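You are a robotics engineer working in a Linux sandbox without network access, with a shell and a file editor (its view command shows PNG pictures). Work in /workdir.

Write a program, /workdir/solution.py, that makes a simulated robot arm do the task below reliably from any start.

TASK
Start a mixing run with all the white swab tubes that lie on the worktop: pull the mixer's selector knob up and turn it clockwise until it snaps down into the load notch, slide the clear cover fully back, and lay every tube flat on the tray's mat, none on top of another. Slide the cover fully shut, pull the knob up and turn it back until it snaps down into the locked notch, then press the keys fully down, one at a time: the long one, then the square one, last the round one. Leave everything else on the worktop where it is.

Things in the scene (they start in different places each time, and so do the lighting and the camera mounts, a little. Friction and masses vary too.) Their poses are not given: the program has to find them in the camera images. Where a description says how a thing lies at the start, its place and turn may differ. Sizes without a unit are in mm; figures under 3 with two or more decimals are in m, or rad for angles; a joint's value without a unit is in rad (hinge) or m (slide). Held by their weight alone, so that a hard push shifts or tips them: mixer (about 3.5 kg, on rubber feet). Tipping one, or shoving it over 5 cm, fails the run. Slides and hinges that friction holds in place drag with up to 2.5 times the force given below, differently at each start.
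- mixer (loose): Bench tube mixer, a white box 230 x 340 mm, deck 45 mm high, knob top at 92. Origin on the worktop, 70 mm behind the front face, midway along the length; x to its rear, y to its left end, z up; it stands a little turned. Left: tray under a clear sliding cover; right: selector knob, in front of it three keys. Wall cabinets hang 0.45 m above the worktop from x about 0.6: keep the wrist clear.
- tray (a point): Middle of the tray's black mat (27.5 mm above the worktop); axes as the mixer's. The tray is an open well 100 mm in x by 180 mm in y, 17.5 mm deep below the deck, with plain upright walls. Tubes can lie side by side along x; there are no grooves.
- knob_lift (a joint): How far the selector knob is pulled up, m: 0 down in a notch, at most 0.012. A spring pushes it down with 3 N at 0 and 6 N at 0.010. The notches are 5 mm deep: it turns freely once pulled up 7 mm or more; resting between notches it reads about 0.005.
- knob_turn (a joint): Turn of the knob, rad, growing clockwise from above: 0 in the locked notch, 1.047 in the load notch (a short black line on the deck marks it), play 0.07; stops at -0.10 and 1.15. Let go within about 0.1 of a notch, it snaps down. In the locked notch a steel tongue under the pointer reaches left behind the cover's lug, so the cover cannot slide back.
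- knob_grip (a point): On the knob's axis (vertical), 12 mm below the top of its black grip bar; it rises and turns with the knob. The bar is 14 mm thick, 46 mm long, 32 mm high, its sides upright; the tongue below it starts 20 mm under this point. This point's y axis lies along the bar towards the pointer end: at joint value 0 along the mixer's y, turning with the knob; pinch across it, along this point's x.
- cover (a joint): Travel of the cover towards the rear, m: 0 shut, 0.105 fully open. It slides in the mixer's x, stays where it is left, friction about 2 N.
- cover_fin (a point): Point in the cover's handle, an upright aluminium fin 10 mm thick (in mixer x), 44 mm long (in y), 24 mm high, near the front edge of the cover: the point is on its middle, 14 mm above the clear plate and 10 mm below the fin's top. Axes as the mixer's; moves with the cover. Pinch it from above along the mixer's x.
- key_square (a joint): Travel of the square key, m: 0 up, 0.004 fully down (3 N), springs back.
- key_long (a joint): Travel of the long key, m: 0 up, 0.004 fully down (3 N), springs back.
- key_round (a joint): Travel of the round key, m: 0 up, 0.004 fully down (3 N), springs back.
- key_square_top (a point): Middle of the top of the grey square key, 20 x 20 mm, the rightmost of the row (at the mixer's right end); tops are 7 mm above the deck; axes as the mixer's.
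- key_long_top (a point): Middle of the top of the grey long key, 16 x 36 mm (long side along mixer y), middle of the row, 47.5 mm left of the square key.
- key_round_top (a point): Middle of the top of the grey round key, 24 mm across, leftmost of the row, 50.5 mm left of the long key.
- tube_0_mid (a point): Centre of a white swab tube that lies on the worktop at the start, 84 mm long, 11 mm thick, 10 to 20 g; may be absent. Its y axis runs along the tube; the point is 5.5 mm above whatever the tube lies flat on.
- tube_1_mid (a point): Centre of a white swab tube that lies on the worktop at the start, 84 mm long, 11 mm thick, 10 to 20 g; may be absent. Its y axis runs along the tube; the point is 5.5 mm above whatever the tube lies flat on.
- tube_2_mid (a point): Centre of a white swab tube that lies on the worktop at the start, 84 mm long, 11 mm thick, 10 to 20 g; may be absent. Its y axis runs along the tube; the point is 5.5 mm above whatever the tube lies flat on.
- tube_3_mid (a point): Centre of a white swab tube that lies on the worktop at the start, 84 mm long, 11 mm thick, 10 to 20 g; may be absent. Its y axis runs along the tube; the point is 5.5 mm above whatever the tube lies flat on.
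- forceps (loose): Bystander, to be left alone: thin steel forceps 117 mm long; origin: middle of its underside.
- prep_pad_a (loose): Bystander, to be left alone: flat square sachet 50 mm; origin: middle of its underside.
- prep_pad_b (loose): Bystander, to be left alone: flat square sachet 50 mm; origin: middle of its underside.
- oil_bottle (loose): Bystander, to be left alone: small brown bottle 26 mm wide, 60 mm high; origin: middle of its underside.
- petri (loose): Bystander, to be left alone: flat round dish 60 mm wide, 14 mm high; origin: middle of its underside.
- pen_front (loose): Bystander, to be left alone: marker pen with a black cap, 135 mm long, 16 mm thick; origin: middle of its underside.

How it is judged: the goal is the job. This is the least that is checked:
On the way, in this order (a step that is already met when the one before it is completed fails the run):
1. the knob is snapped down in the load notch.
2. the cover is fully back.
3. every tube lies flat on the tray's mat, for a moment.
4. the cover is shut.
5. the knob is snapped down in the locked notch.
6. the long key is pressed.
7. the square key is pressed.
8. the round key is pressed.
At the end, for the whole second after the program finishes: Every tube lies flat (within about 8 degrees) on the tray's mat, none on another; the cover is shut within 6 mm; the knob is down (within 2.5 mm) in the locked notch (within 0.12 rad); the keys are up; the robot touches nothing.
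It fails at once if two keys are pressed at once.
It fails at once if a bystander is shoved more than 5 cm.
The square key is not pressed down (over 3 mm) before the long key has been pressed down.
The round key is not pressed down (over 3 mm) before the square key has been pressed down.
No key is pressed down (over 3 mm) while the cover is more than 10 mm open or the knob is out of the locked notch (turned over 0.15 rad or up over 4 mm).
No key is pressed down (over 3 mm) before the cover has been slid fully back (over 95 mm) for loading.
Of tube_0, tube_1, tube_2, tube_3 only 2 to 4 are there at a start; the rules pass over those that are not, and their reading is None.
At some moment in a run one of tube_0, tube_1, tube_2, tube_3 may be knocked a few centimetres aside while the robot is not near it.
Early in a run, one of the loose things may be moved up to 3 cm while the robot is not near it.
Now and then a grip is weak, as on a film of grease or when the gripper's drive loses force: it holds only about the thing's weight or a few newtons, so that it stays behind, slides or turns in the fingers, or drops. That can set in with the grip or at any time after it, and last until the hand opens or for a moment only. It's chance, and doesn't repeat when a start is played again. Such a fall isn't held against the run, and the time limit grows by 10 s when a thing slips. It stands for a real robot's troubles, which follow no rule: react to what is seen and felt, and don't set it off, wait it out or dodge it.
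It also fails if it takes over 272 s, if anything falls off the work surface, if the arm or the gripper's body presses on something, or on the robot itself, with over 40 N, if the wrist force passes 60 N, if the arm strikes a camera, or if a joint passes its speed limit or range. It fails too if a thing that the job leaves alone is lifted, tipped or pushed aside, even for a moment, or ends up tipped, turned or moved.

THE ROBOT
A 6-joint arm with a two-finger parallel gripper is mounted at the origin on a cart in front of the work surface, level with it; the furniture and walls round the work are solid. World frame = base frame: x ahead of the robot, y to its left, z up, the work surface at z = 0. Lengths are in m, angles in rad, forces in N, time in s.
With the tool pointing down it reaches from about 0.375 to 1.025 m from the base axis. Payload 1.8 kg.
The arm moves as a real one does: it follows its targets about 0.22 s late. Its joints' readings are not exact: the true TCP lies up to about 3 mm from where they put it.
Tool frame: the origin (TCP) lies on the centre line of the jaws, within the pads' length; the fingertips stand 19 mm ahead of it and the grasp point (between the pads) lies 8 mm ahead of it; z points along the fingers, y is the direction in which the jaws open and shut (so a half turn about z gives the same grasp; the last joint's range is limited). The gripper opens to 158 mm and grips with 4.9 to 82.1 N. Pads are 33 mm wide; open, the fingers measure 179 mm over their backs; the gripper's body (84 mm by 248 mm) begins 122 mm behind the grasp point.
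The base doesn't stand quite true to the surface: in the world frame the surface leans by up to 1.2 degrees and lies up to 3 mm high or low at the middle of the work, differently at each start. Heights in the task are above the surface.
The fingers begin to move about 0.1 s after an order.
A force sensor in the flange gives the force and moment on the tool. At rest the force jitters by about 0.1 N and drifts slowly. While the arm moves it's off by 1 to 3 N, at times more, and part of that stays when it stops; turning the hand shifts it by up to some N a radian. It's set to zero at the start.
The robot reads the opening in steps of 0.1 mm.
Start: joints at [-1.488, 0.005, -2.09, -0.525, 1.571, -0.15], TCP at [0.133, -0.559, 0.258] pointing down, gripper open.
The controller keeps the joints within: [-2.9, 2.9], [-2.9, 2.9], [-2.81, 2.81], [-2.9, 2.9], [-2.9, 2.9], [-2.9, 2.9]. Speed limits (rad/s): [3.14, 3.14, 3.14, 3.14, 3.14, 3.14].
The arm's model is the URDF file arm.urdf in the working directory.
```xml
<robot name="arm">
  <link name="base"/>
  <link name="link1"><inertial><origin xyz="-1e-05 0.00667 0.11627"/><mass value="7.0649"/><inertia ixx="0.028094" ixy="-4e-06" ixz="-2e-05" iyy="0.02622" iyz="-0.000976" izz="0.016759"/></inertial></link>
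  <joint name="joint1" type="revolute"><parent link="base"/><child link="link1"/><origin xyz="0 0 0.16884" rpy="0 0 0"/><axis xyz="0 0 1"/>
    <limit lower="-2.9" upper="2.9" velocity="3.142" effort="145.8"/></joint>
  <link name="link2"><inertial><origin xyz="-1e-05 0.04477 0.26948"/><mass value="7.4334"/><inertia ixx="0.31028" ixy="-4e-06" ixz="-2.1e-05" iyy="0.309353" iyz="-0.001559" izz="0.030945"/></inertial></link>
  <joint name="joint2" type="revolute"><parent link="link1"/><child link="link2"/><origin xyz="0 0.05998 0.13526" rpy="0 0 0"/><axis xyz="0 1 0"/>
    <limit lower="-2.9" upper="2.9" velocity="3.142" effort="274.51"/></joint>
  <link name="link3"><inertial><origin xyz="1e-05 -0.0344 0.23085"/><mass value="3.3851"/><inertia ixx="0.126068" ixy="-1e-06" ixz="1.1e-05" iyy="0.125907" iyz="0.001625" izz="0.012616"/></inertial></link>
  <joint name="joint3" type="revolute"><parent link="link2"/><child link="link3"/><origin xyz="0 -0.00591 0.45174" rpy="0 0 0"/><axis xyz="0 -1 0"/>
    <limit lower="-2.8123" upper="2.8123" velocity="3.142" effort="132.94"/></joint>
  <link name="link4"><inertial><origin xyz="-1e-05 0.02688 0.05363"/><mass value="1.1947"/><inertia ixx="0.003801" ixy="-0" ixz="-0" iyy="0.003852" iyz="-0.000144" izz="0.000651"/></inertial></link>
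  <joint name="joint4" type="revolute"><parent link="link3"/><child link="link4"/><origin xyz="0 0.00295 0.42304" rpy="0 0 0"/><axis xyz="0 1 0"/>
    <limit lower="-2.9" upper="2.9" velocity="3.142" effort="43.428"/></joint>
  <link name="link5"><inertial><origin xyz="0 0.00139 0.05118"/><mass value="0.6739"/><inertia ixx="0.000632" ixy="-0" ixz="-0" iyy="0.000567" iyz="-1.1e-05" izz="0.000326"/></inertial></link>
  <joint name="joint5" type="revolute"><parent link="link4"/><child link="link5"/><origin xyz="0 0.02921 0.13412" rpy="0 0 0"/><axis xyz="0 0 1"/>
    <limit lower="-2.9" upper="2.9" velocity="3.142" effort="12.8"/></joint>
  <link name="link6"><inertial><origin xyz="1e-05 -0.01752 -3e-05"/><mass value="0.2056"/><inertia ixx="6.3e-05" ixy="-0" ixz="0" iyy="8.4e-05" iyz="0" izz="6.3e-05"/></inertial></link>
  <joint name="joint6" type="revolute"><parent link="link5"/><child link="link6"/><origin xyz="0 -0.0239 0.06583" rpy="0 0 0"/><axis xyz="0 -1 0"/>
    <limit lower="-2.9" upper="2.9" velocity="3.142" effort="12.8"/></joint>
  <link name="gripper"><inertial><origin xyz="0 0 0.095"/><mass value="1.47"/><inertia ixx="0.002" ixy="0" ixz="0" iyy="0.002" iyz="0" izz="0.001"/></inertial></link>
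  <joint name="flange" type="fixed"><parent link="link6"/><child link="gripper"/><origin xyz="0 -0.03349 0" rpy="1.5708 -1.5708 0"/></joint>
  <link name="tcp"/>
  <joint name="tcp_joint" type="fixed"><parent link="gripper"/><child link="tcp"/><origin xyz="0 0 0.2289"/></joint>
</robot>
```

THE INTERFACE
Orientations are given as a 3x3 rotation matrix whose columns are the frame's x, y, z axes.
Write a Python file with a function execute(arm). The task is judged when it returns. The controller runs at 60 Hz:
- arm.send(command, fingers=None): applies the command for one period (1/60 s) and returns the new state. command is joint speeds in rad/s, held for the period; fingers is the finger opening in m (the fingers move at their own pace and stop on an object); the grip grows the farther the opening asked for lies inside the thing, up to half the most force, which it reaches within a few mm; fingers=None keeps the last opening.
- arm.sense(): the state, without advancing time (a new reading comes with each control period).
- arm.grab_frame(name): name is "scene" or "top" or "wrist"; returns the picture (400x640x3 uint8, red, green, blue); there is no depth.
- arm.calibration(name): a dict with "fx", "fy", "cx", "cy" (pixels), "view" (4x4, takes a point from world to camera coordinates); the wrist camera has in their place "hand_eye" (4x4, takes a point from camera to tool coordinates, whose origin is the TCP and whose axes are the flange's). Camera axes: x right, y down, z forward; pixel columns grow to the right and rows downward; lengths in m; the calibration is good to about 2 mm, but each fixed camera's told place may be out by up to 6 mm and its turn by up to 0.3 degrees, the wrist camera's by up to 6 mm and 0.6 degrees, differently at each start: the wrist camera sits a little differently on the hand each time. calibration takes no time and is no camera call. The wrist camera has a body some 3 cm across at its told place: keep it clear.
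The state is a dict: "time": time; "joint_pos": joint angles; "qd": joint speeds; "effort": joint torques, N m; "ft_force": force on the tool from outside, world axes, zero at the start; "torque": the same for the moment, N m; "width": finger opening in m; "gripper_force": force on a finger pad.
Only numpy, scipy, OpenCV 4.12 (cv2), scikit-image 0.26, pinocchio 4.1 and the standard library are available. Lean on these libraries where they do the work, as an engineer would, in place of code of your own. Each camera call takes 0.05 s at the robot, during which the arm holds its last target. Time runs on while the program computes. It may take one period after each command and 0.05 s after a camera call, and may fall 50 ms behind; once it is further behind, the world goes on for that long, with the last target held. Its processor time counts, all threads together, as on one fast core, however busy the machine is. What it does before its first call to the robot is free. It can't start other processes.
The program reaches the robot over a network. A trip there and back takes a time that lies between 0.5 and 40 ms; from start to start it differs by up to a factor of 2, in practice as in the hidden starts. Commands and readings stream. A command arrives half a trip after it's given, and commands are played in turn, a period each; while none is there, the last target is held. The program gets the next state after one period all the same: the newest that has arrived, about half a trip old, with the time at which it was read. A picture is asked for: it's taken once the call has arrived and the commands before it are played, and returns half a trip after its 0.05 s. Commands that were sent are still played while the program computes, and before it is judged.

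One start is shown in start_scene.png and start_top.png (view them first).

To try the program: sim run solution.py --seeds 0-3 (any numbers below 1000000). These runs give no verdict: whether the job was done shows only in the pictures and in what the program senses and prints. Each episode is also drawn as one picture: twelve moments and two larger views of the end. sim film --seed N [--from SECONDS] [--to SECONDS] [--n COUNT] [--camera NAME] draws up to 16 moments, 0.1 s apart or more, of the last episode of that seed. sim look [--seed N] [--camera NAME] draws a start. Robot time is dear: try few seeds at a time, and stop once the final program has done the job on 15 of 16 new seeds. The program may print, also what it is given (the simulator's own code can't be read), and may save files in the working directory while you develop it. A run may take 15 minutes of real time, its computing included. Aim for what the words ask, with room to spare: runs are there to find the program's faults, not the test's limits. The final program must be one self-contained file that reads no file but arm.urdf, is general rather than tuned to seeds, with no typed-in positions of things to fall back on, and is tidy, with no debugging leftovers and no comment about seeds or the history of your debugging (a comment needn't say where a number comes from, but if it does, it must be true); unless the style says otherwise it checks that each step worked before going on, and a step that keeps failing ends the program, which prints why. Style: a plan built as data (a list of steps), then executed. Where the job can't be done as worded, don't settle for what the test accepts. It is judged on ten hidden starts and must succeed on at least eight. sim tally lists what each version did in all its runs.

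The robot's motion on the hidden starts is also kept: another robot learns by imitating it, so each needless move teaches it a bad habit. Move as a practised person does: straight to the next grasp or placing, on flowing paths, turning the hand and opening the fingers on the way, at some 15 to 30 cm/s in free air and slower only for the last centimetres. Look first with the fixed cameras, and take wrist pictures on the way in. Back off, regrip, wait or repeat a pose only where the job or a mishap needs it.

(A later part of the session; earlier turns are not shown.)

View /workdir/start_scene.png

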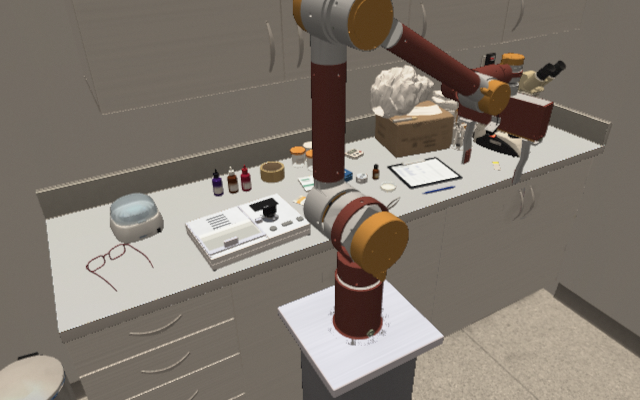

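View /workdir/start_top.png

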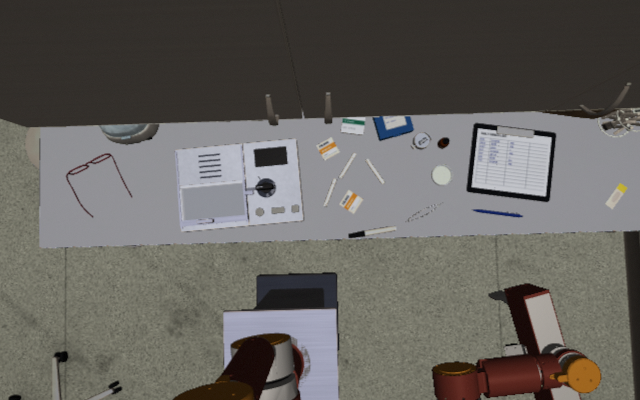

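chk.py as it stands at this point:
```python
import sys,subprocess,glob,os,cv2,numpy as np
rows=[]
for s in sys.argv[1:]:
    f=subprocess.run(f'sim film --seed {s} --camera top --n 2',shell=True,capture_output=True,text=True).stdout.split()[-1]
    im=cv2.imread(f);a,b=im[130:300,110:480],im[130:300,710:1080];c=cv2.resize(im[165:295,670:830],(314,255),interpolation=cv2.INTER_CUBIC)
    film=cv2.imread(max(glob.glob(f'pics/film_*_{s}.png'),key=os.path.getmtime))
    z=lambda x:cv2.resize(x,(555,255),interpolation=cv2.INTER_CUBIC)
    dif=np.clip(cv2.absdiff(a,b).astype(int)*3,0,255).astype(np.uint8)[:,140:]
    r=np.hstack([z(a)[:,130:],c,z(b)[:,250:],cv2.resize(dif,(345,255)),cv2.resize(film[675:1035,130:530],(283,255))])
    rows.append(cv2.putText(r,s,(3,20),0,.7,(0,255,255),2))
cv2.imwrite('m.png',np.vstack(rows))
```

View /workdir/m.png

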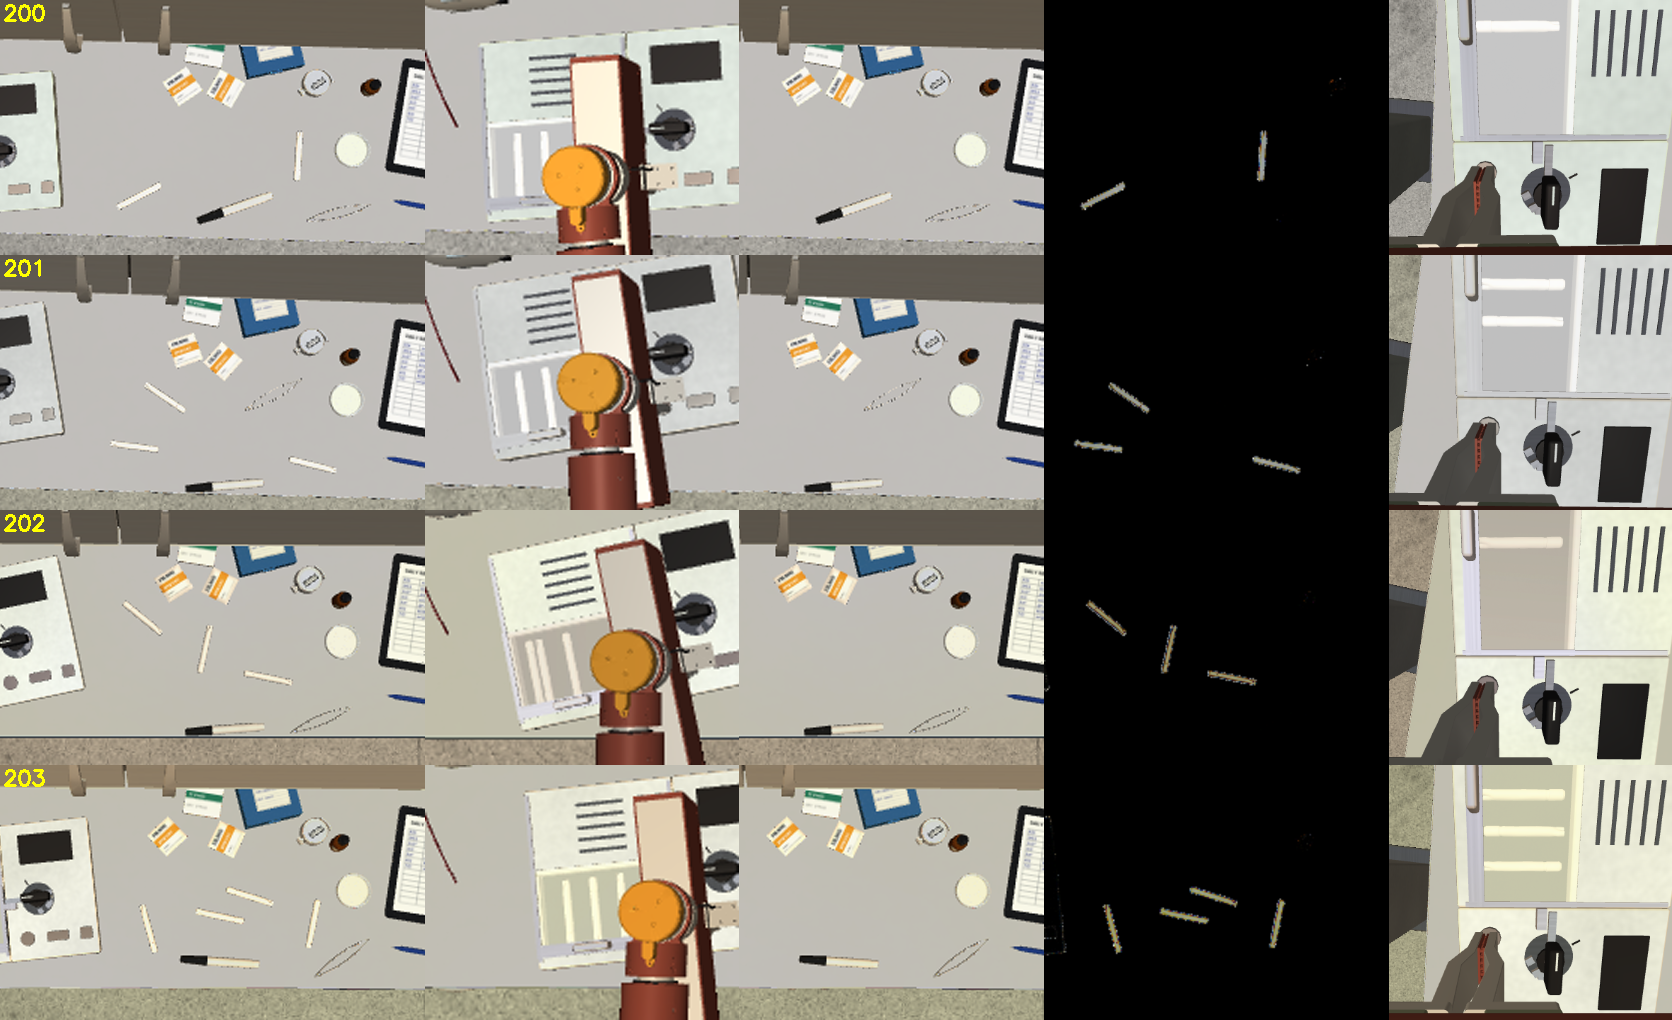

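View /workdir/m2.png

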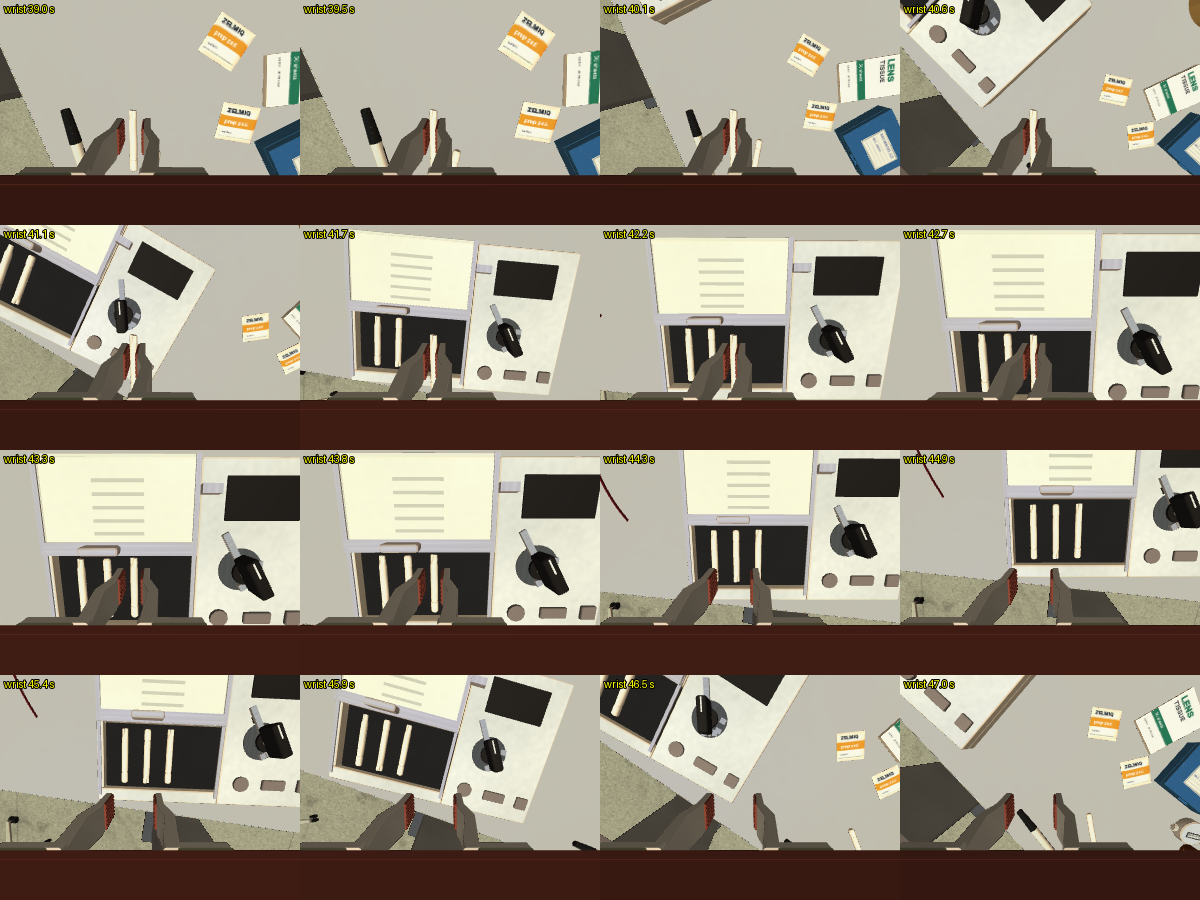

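```bash
cd /workdir; sim run solution.py --seeds 204-207 | grep -v drawn; python chk.py 204 205 206 207; cp m.png m2.png; sim run solution.py --seeds 208-211 | grep -v drawn; python chk.py 208 209 210 211
```

View /workdir/m2.png

View /workdir/m.png

```text
seed 204: ran (56.42 s, 0.49 s of it while the program computed)
  peaks (forces smoothed over 0.04 s; joint_speed as a share of its limit): {'wrist_N': 17.18, 'joint_speed': 0.49}
  printed:
    The mixing run is started.
seed 205: ran (64.91 s, 0.39 s of it while the program computed)
  peaks (forces smoothed over 0.04 s; joint_speed as a share of its limit): {'wrist_N': 21.31, 'joint_speed': 0.52}
  printed:
    The mixing run is started.
seed 206: ran (69.43 s, 0.44 s of it while the program computed)
  peaks (forces smoothed over 0.04 s; joint_speed as a share of its limit): {'wrist_N': 24.7, 'joint_speed': 0.53}
  printed:
    load_tube 3: the grip on the tube is weak
    The mixing run is started.
seed 207: ran (46.78 s, 0.35 s of it while the program computed)
  peaks (forces smoothed over 0.04 s; joint_speed as a share of its limit): {'wrist_N': 18.82, 'joint_speed': 0.54}
  printed:
    The mixing run is started.
4 run
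seed 208: ran (46.68 s, 0.71 s of it while the program computed)
  peaks (forces smoothed over 0.04 s; joint_speed as a share of its limit): {'wrist_N': 28.25, 'joint_speed': 0.55}
  printed:
    The mixing run is started.
seed 209: ran (61.86 s, 0.78 s of it while the program computed)
  peaks (forces smoothed over 0.04 s; joint_speed as a share of its limit): {'wrist_N': 25.25, 'joint_speed': 0.51}
  printed:
    load_tube 3: the grip on the tube is weak
    The mixing run is started.
seed 210: ran (48.7 s, 1.13 s of it while the program computed)
  peaks (forces smoothed over 0.04 s; joint_speed as a share of its limit): {'wrist_N': 17.92, 'joint_speed': 0.54}
  printed:
    The mixing run is started.
seed 211: ran (48.9 s, 0.38 s of it while the program computed)
  peaks (forces smoothed over 0.04 s; joint_speed as a share of its limit): {'wrist_N': 17.17, 'joint_speed': 0.56}
  printed:
    The mixing run is started.
4 run
```

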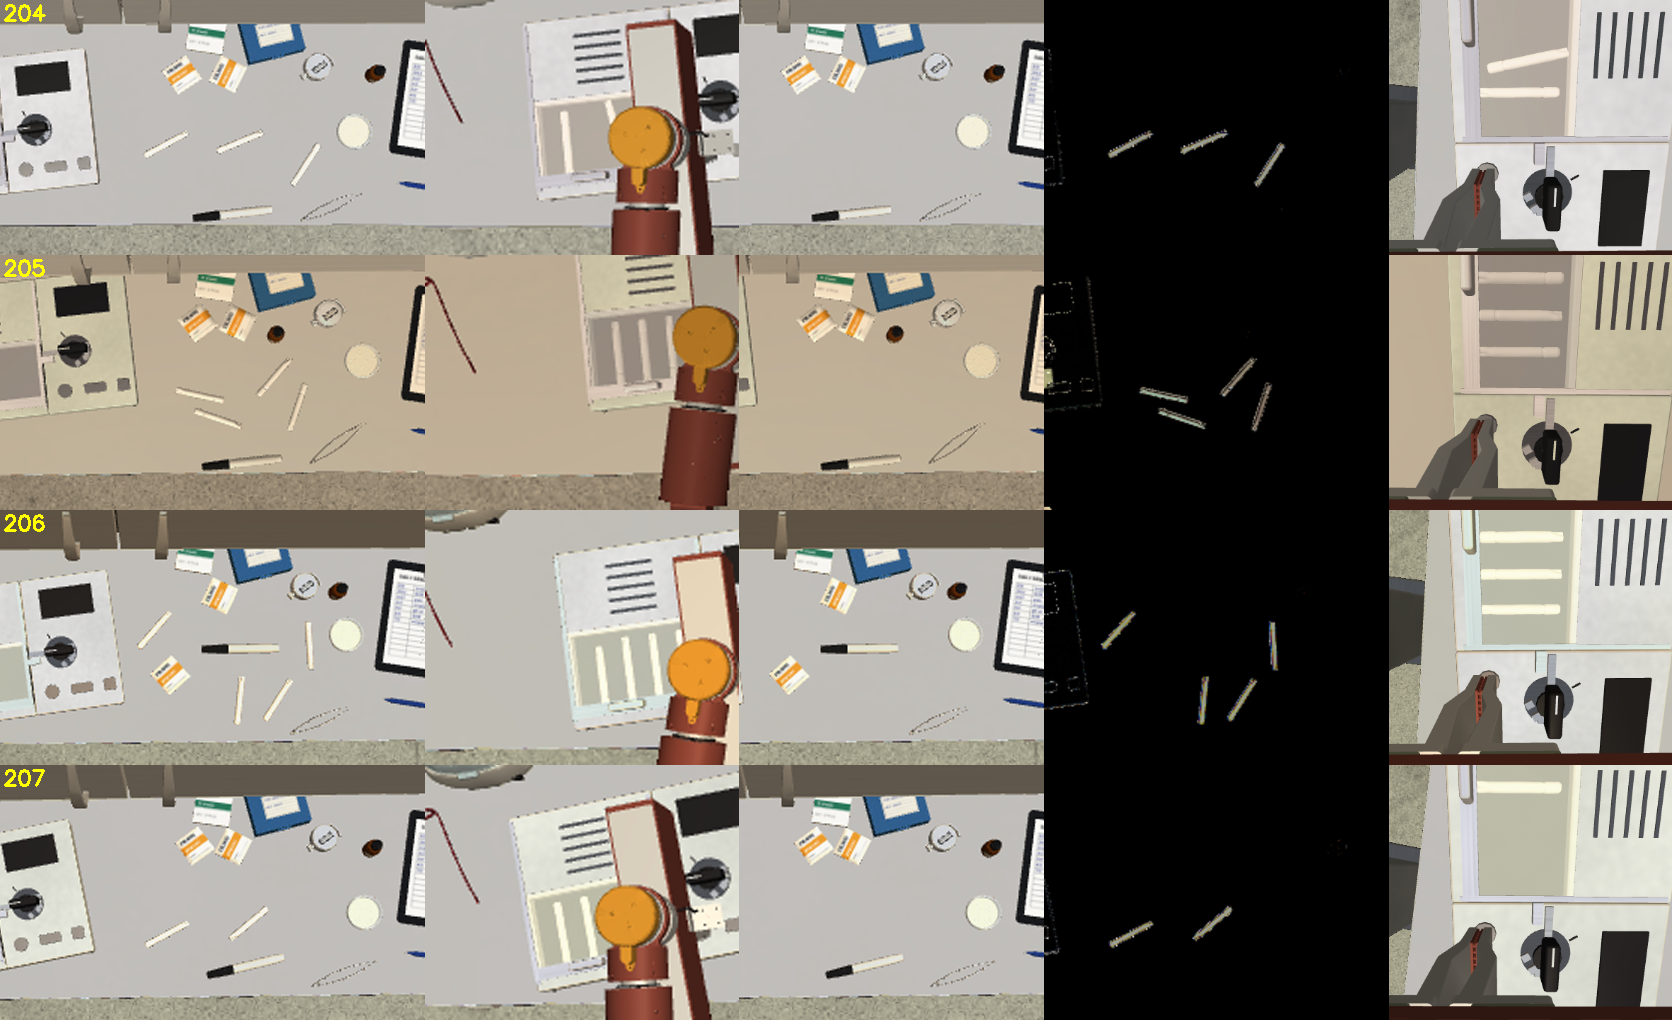

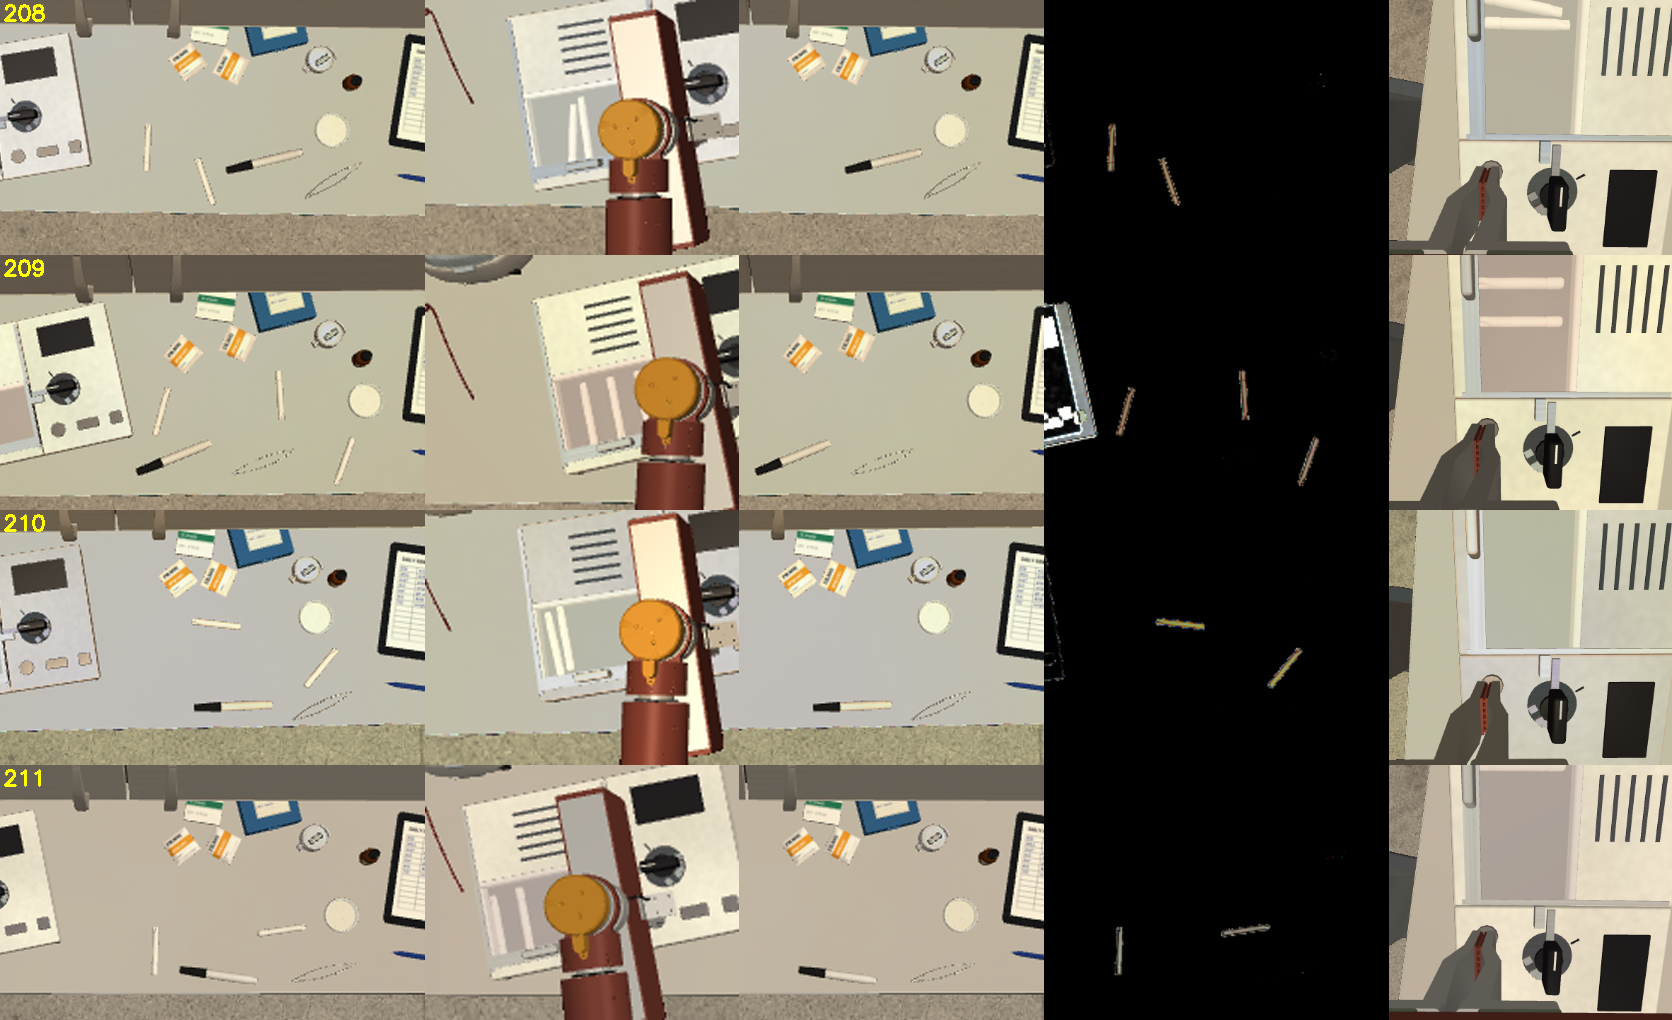

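```bash
cd /workdir; python - <<'E'
import subprocess,cv2,numpy as np
def film(s,a,b,cam,n=8):
    f=subprocess.run(f'sim film --seed {s} --camera {cam} --from {a} --to {b} --n {n}',shell=True,capture_output=True,text=True).stdout.split()[-1]
    return cv2.imread(f)
R=[film(209,0,4.2,'top'),film(208,20,34,'wrist'),film(210,20,36,'wrist')]
print([r.shape for r in R]);cv2.imwrite('m.png',np.vstack(R))
cv2.imwrite('m2.png',np.vstack([film(208,21,30,'top',12),film(210,21,30,'top',12)]))
E
```

View /workdir/m.png

View /workdir/m2.png

```text
[(900, 1200, 3), (900, 1200, 3), (900, 1200, 3)]
```

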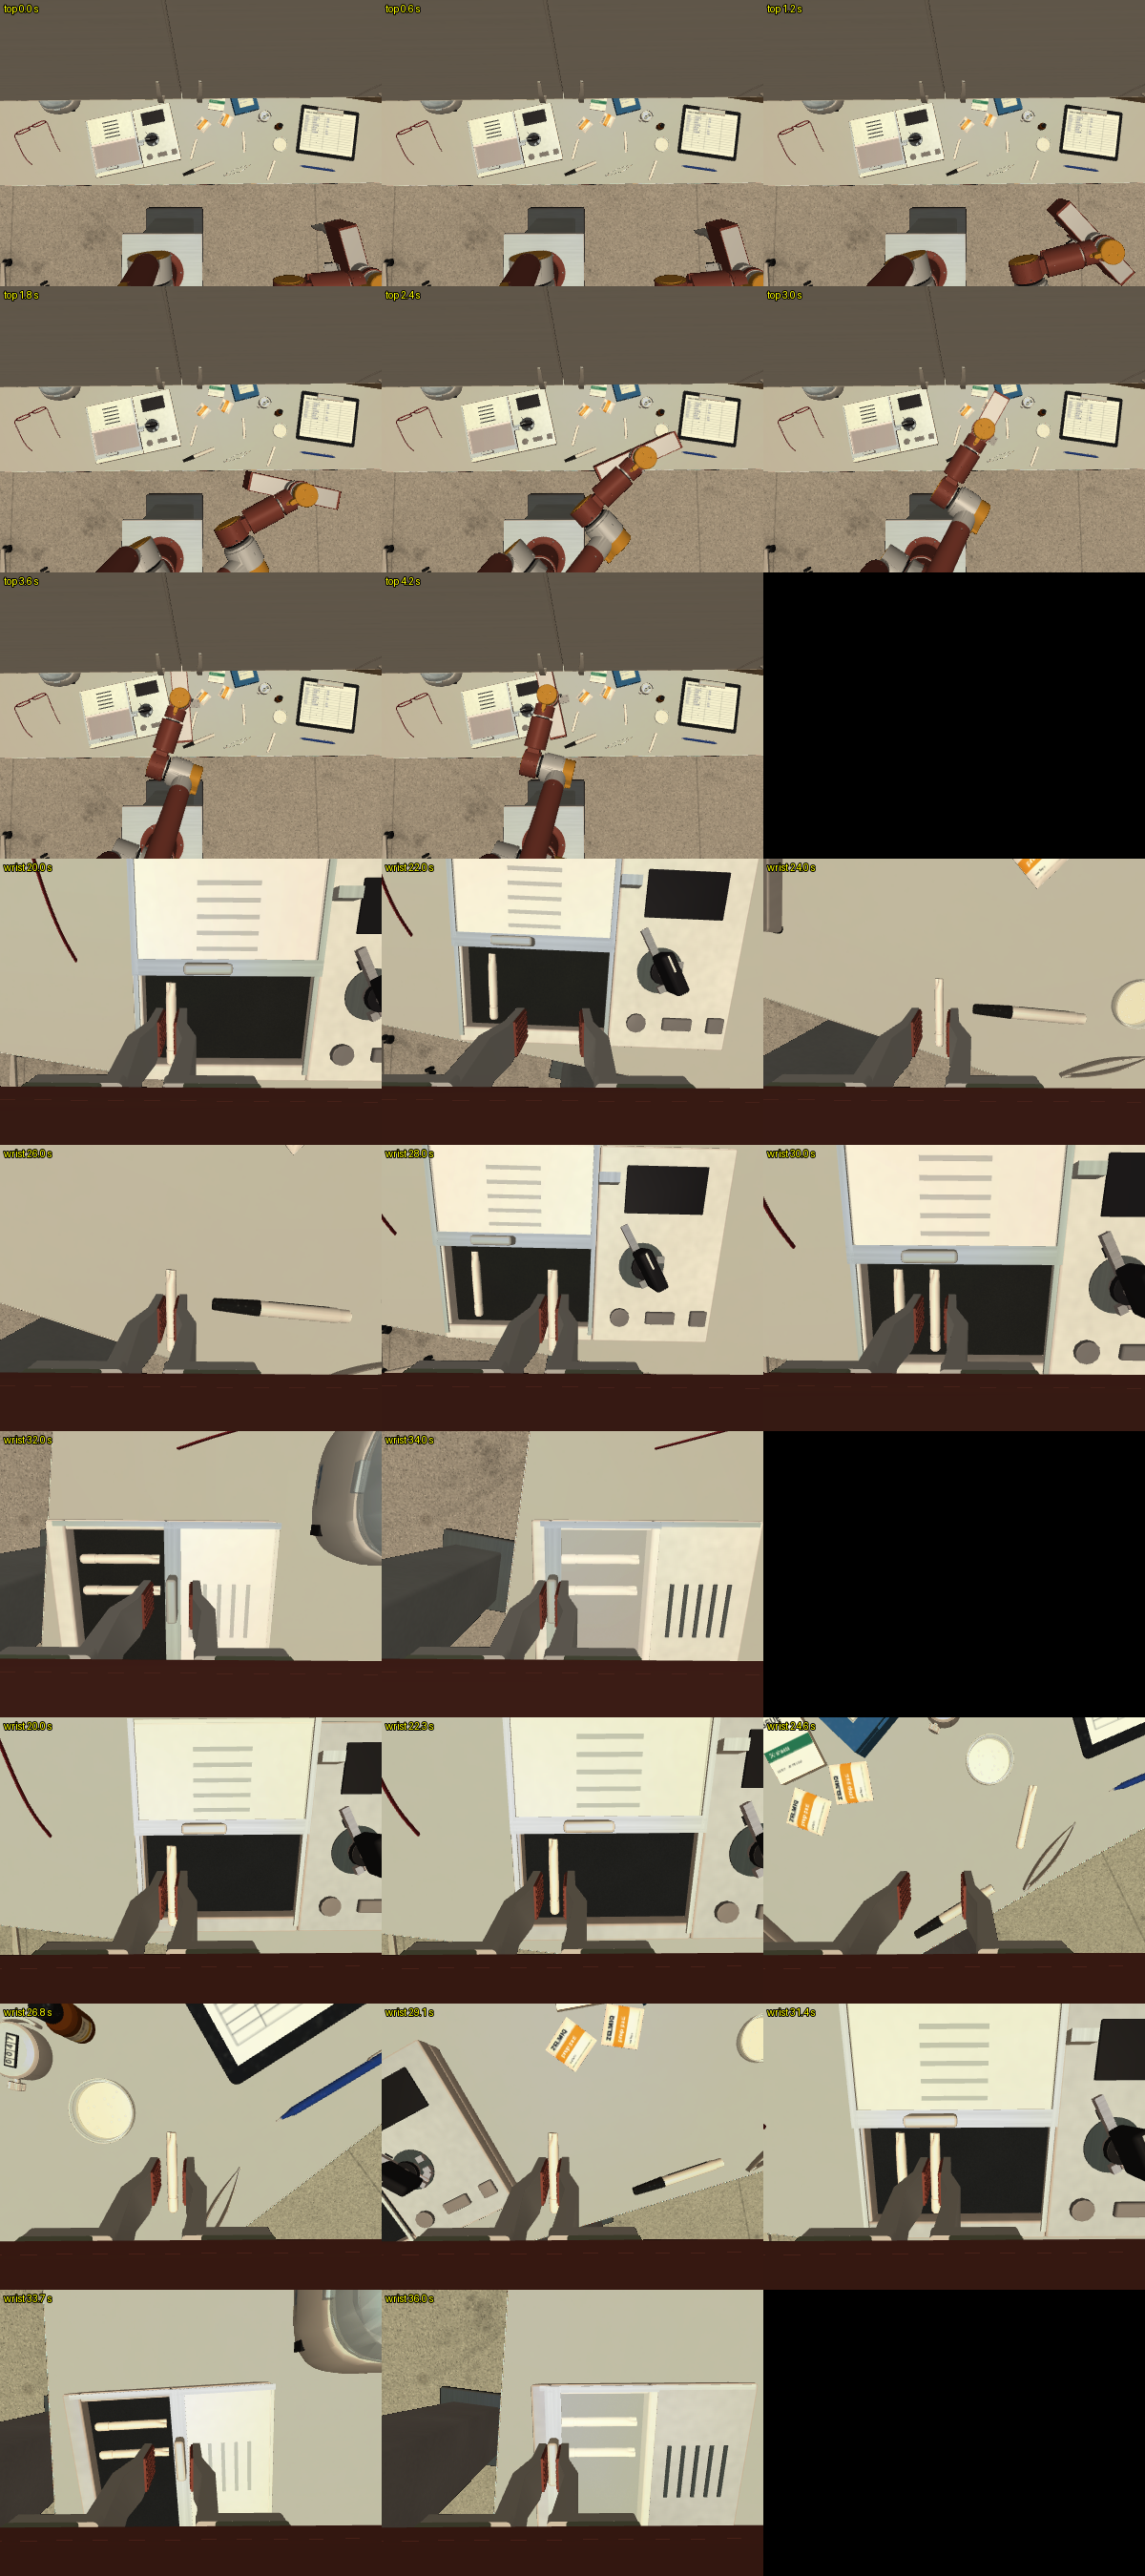

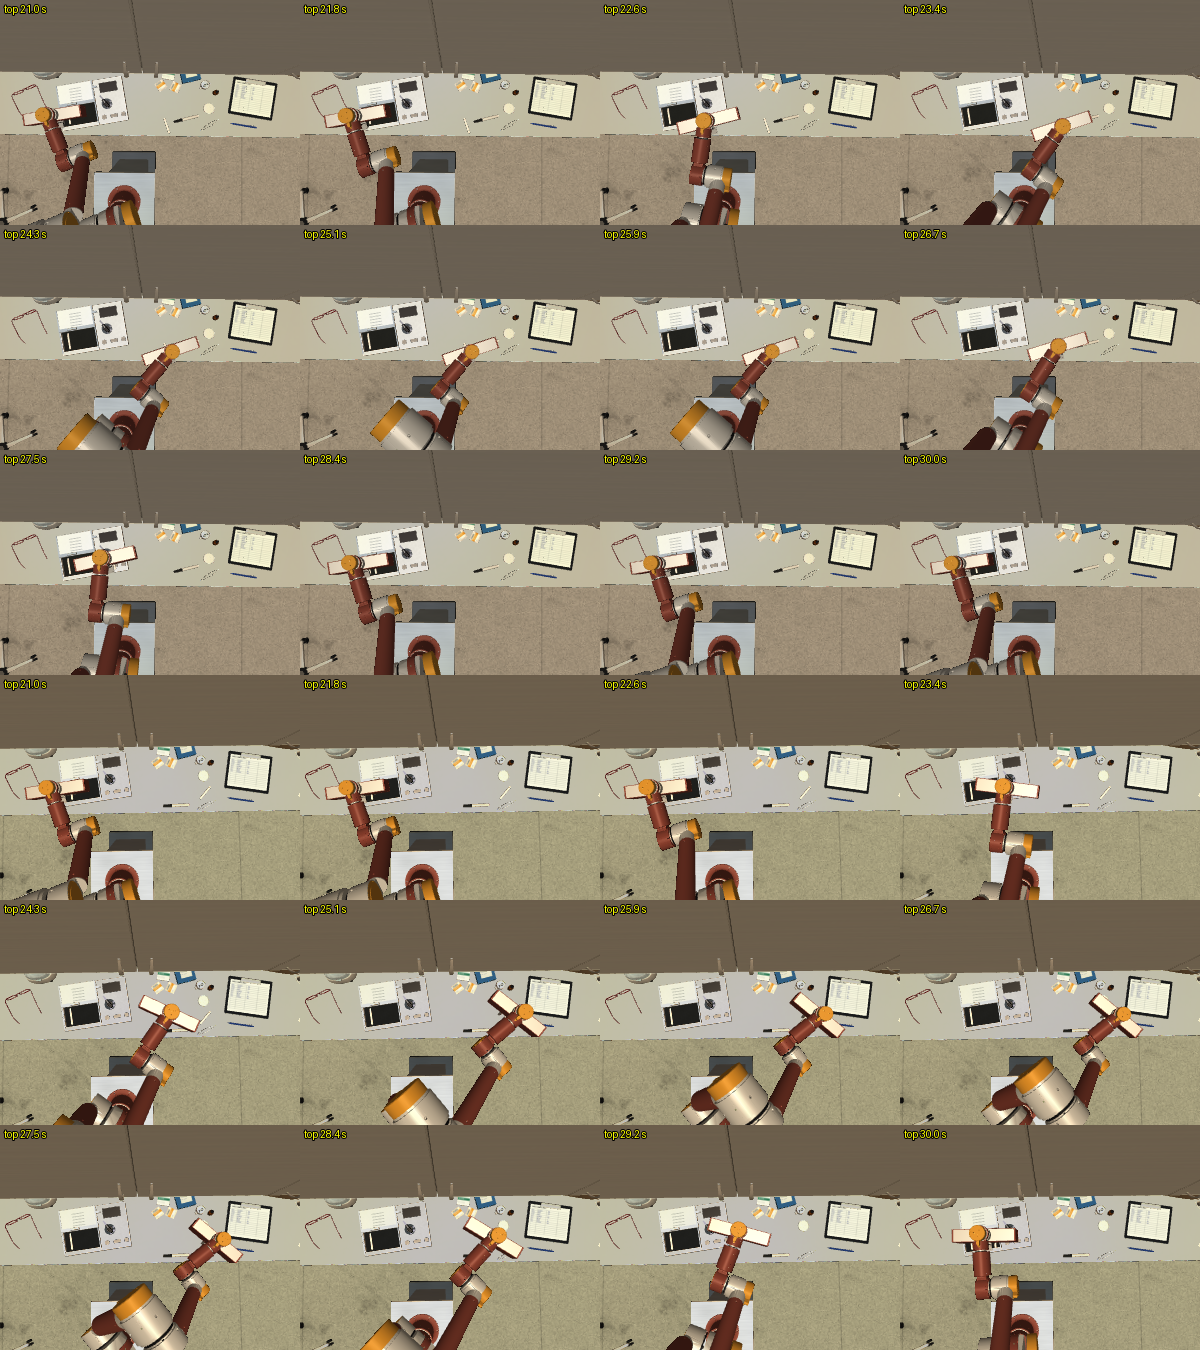

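```bash
cd /workdir; sim run solution.py --seeds 212-215 | grep -v drawn; python chk.py 212 213 214 215; python -c "
import cv2,glob
cv2.imwrite('m2.png',cv2.resize(cv2.imread(glob.glob('pics/film_*_208.png')[0])[675:825,180:450],None,fx=3,fy=3,interpolation=cv2.INTER_CUBIC))"; sim tally; md5sum solution.py
```

View /workdir/m.png

View /workdir/m2.png

```text
seed 212: ran (57.85 s, 0.77 s of it while the program computed)
  peaks (forces smoothed over 0.04 s; joint_speed as a share of its limit): {'wrist_N': 17.7, 'joint_speed': 0.52}
  printed:
    The mixing run is started.
seed 213: ran (65.64 s, 0.99 s of it while the program computed)
  peaks (forces smoothed over 0.04 s; joint_speed as a share of its limit): {'wrist_N': 22.79, 'joint_speed': 0.48}
  printed:
    The mixing run is started.
seed 214: ran (49.07 s, 0.48 s of it while the program computed)
  peaks (forces smoothed over 0.04 s; joint_speed as a share of its limit): {'wrist_N': 17.97, 'joint_speed': 0.55}
  printed:
    The mixing run is started.
seed 215: ran (47.56 s, 0.57 s of it while the program computed)
  peaks (forces smoothed over 0.04 s; joint_speed as a share of its limit): {'wrist_N': 18.86, 'joint_speed': 0.54}
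  printed:
    The mixing run is started.
4 run
versions 1-3: 5 runs
version 4, dev.py: 1 runs, on seeds 1; peak wrist force 32 N, highest fall 33 mm, largest shift of a thing to be left alone 0 mm
version 5, dev.py: 3 runs, on seeds 1,15,20; peak wrist force 23 N, highest fall 0 mm, largest shift of a thing to be left alone 0 mm
version 6, dev.py: 3 runs, on seeds 1,15,20; peak wrist force 22 N, highest fall 1 mm, largest shift of a thing to be left alone 0 mm
version 7, dev.py: 2 runs, on seeds 1,15; peak wrist force 39 N, highest fall 0 mm, largest shift of a thing to be left alone 3 mm
version 8, dev.py: 3 runs, on seeds 17,20,24; peak wrist force 30 N, highest fall 702 mm, largest shift of a thing to be left alone 0 mm
version 9, dev.py: 3 runs, on seeds 17,20,24; peak wrist force 40 N, highest fall 49 mm, largest shift of a thing to be left alone 3 mm
version 10, dev.py: 1 runs, on seeds 24; peak wrist force 45 N, highest fall 38 mm, largest shift of a thing to be left alone 0 mm
version 11, dev.py: 2 runs, on seeds 33,37; peak wrist force 30 N, highest fall 0 mm, largest shift of a thing to be left alone 0 mm
version 12, solution.py: 4 runs, on seeds 100-103; peak wrist force 37 N, highest fall 0 mm, largest shift of a thing to be left alone 9 mm
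version 13, dev.py: 2 runs, on seeds 100-101; peak wrist force 40 N, highest fall 0 mm, largest shift of a thing to be left alone 7 mm
version 14, dev.py: 1 runs, on seeds 101; peak wrist force 20 N, highest fall 0 mm, largest shift of a thing to be left alone 6 mm
version 15, solution.py as it stands: 16 runs, on seeds 200-215; peak wrist force 28 N, highest fall 25 mm, largest shift of a thing to be left alone 0 mm
28dbb9b8bb26910fce5fbb8e73de2746  solution.py
```

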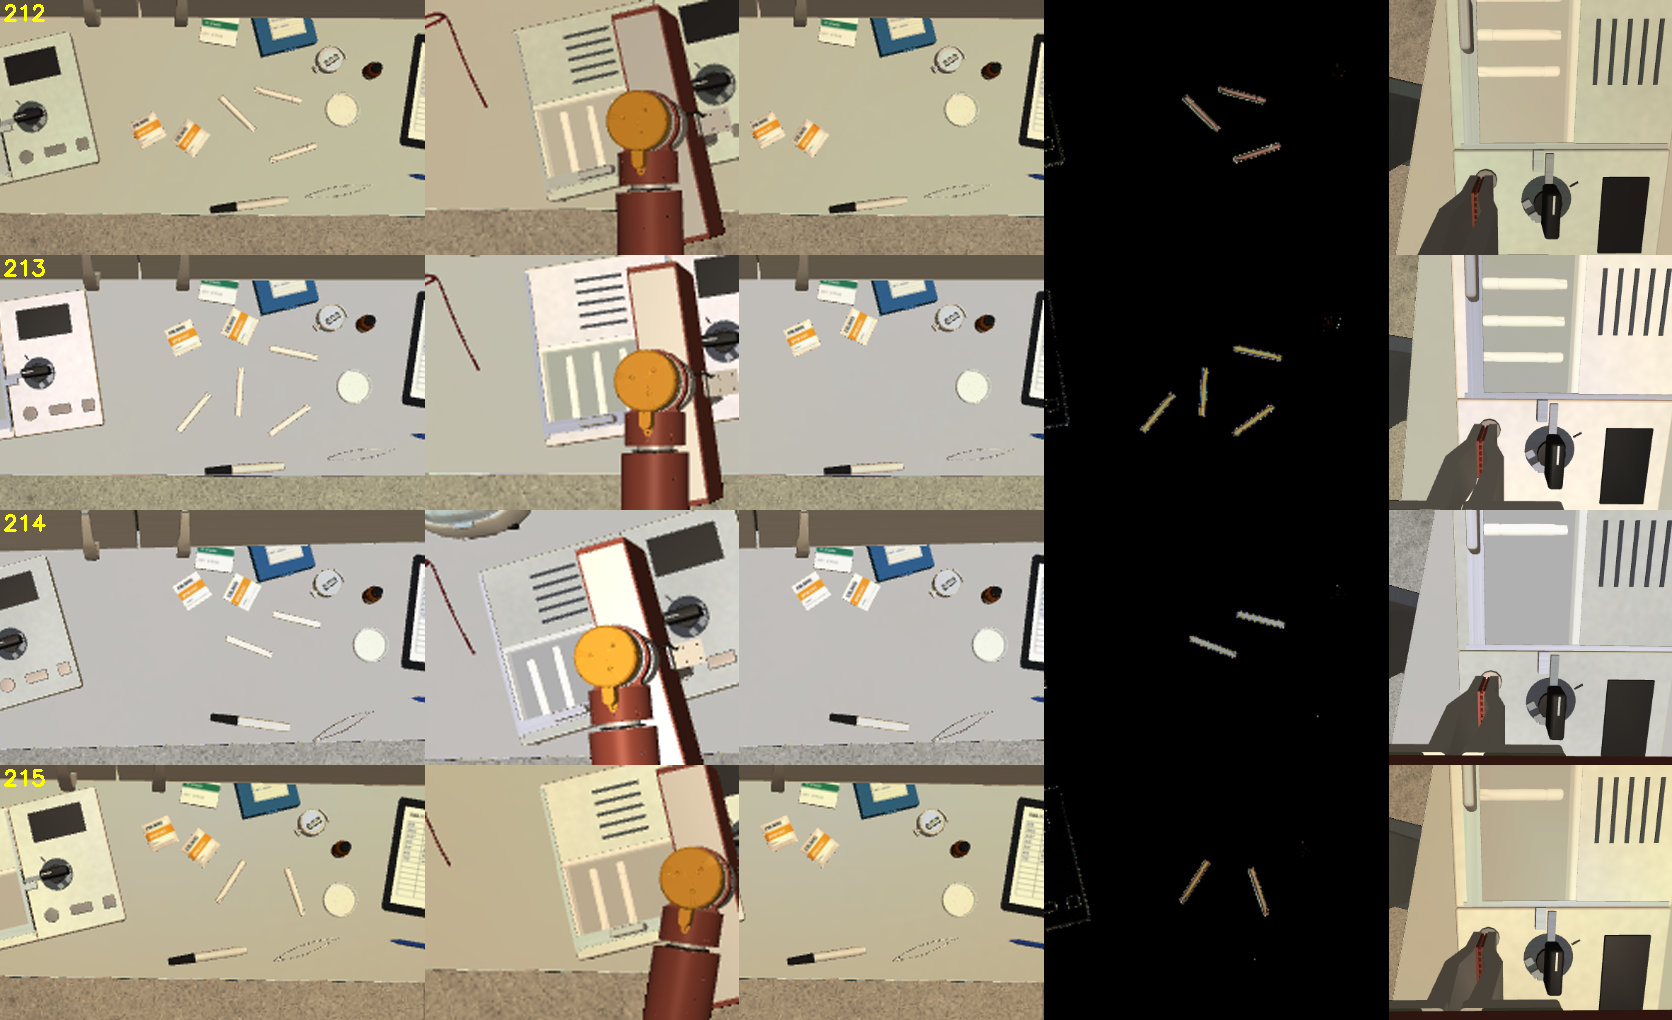

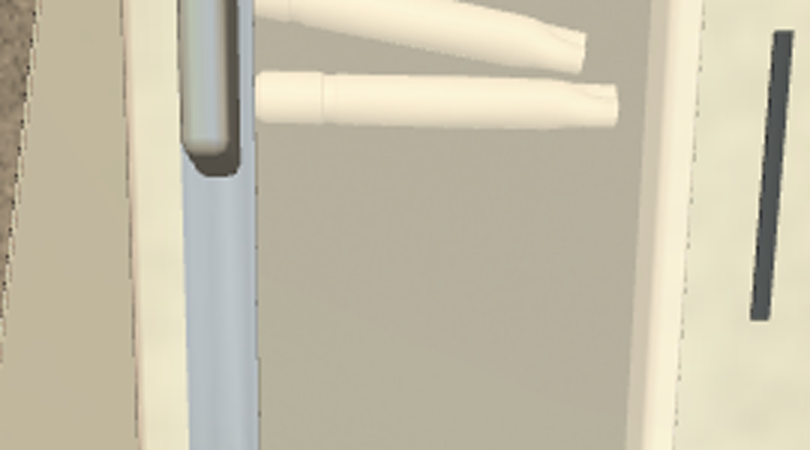

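```bash
cd /workdir; cp $(sim film --seed 203 --camera wrist --from 42.3 --to 43.4 --n 12 | awk '{print $NF}') m2.png; python - <<'E'
import cv2,numpy as np
im=cv2.imread('m2.png');T=[im[r*225+70:r*225+185,c*300+60:c*300+210] for r in range(3) for c in range(4)]
T=[cv2.resize(t,None,fx=2.6,fy=2.6,interpolation=cv2.INTER_CUBIC) for t in T]
cv2.imwrite('m2.png',np.vstack([np.hstack(T[i:i+4]) for i in (0,4,8)]))
E
grep -n -i -E "debug|seed|pickle|imwrite|open\(" solution.py; wc -l solution.py; sed -n '/def close_look/,/def dropped/p' solution.py
```

View /workdir/m2.png

```text
1197 solution.py
    def close_look(self, tube, obstacles):
        """The tube as the wrist camera sees it from just above, and the grasp that suits it there."""
        view, (x, y, _) = self.sight.wrist(), tube.centre
        nearby = self.on_worktop(view, (x - 0.07, x + 0.07, y - 0.07, y + 0.07), (LOOSE_LIMITS[0], TUBE_LIMITS[1]))
        same = [seen for seen in nearby if np.linalg.norm(seen.centre - tube.centre) < 0.015]
        if not same and (not stands_out(view, tube) or is_pen(view, tube)):
            raise StepFailed("the tube is not where it was")
        tube = same[0] if same else tube
        return tube, plan_grasp(tube, worktop_obstacles(view, tube, obstacles))

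    def pick(self, tube, obstacles):
        """Pinch a tube.

        Returns the grip, how far ahead of it (along the tool's x) the tube's middle is, and how
        far its underside hangs below the fingertips.
        """
        robot, grasp = self.robot, plan_grasp(tube, obstacles)
        floor, offset = tube.centre[2] - TUBE_THICK / 2, grasp.offset * heading(tube.angle)
        above = Stop(*(tube.centre[:2] + offset), LOW_Z, self.hand_yaw(tube), fingers=0.052)
        on_mixer = floor > MAT_Z / 2
        if on_mixer:
            self.tray_known &= not inside(tube.centre, WELL)
            self.go(self.route(above._replace(z=HIGH_Z, fingers=grasp.opening)))
        else:
            self.go(self.route(above) + [above._replace(z=0.075, speed=NEAR)])
            tube, grasp = self.close_look(tube, obstacles)
            floor, offset = self.worktop_z, grasp.offset * heading(tube.angle)

        # The last millimetres are crept, until the fingertips touch what the tube lies on.
        yaw = above.yaw + wrap_half(tube.angle - above.yaw)
        doubt = 0.008 if on_mixer or grasp.room < 0 else 0.003
        grip = Stop(*(tube.centre[:2] + offset), floor + TIP + doubt, yaw, SLOW, 0.001, grasp.opening)
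        lowest = floor + TIP - 0.006
        fingertips = strip(Tube(np.array(grip[:3]), yaw), np.linspace(-0.017, 0.017, 5), np.linspace(-0.023, 0.023, 7))
        if on_keys(fingertips).any():
            lowest = KEY_Z + TIP - 0.001
        descent = [grip._replace(z=grip.z + 0.022, speed=NEAR, blend=0.01), grip, grip._replace(z=lowest, speed=CREEP)]
        try:
            if self.go(descent, settle=0.001, until=self.pushes([0, 0, -1], 3.5)):
                touch = self.local(robot.position)[2] - TIP
                if not on_mixer and abs(touch) < 0.005:
                    self.worktop_z = floor = touch
                robot.ease_off()
            if len(self.references) == 1:       # a second one, with the arm elsewhere, while the fingers close
                robot.tick(fingers=TUBE_THICK - SQUEEZE)
                self.references.append(self.sight.top().image)
            self.pinch(TUBE_THICK, "tube")
        except StepFailed:
            robot.fingers(max(grasp.opening, robot.width + 0.004))
            raise
        if grasp.away.any() and not on_mixer:
            self.go([self.here._replace(x=grip.x + grasp.away[0], y=grip.y + grasp.away[1], speed=SLOW)])
        return self.here, -offset @ heading(yaw), np.clip(self.here.z - TIP - floor, TIP_GAP, 0.006)

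    def dropped(self):
```

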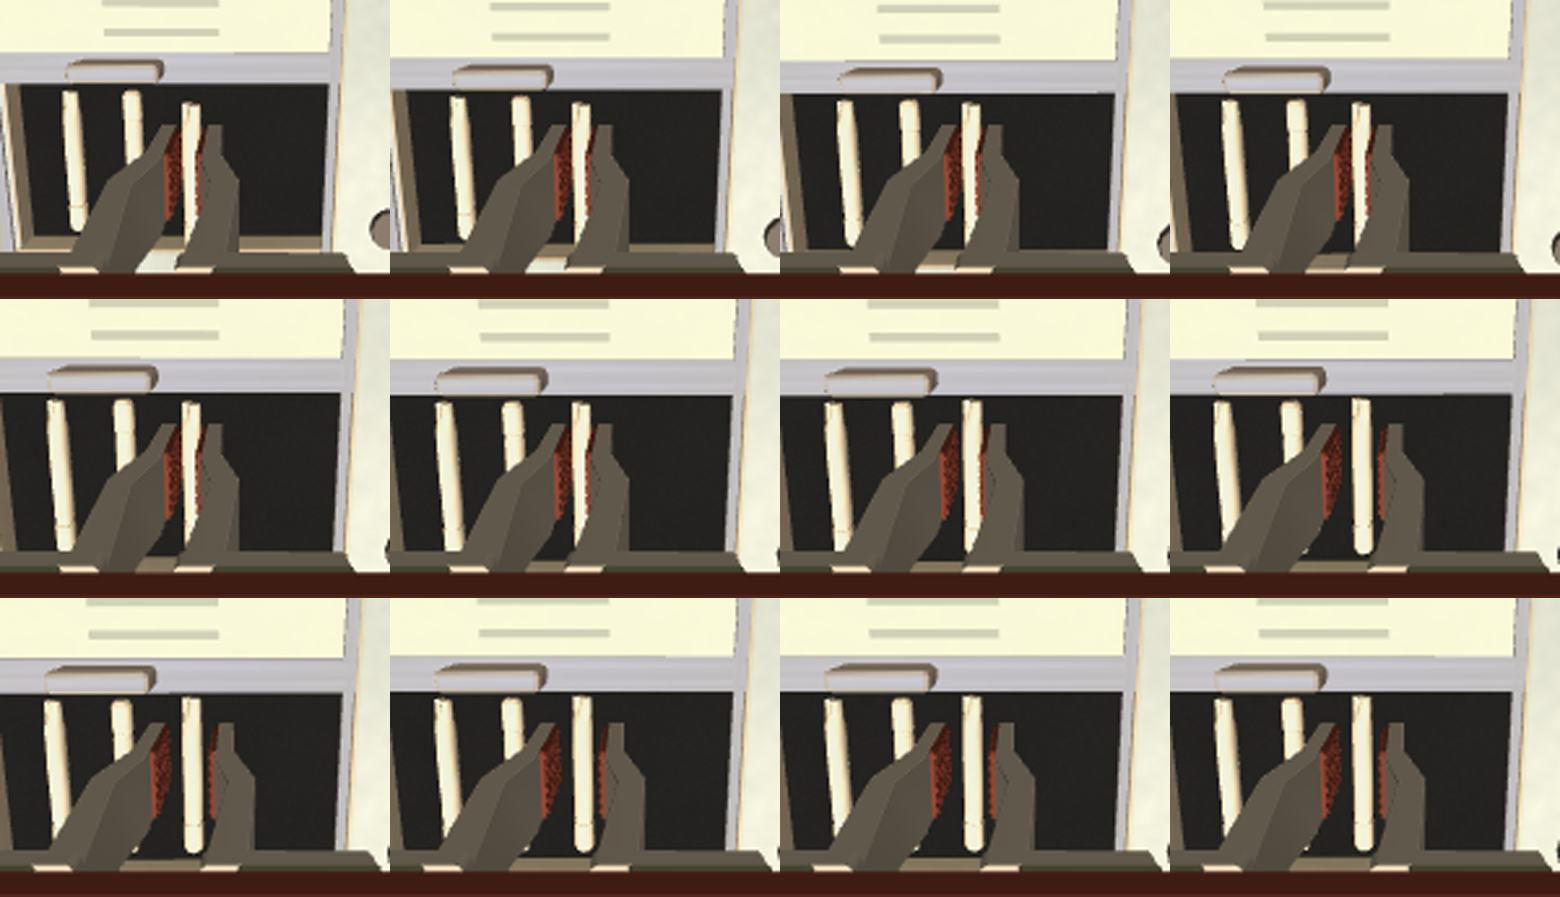

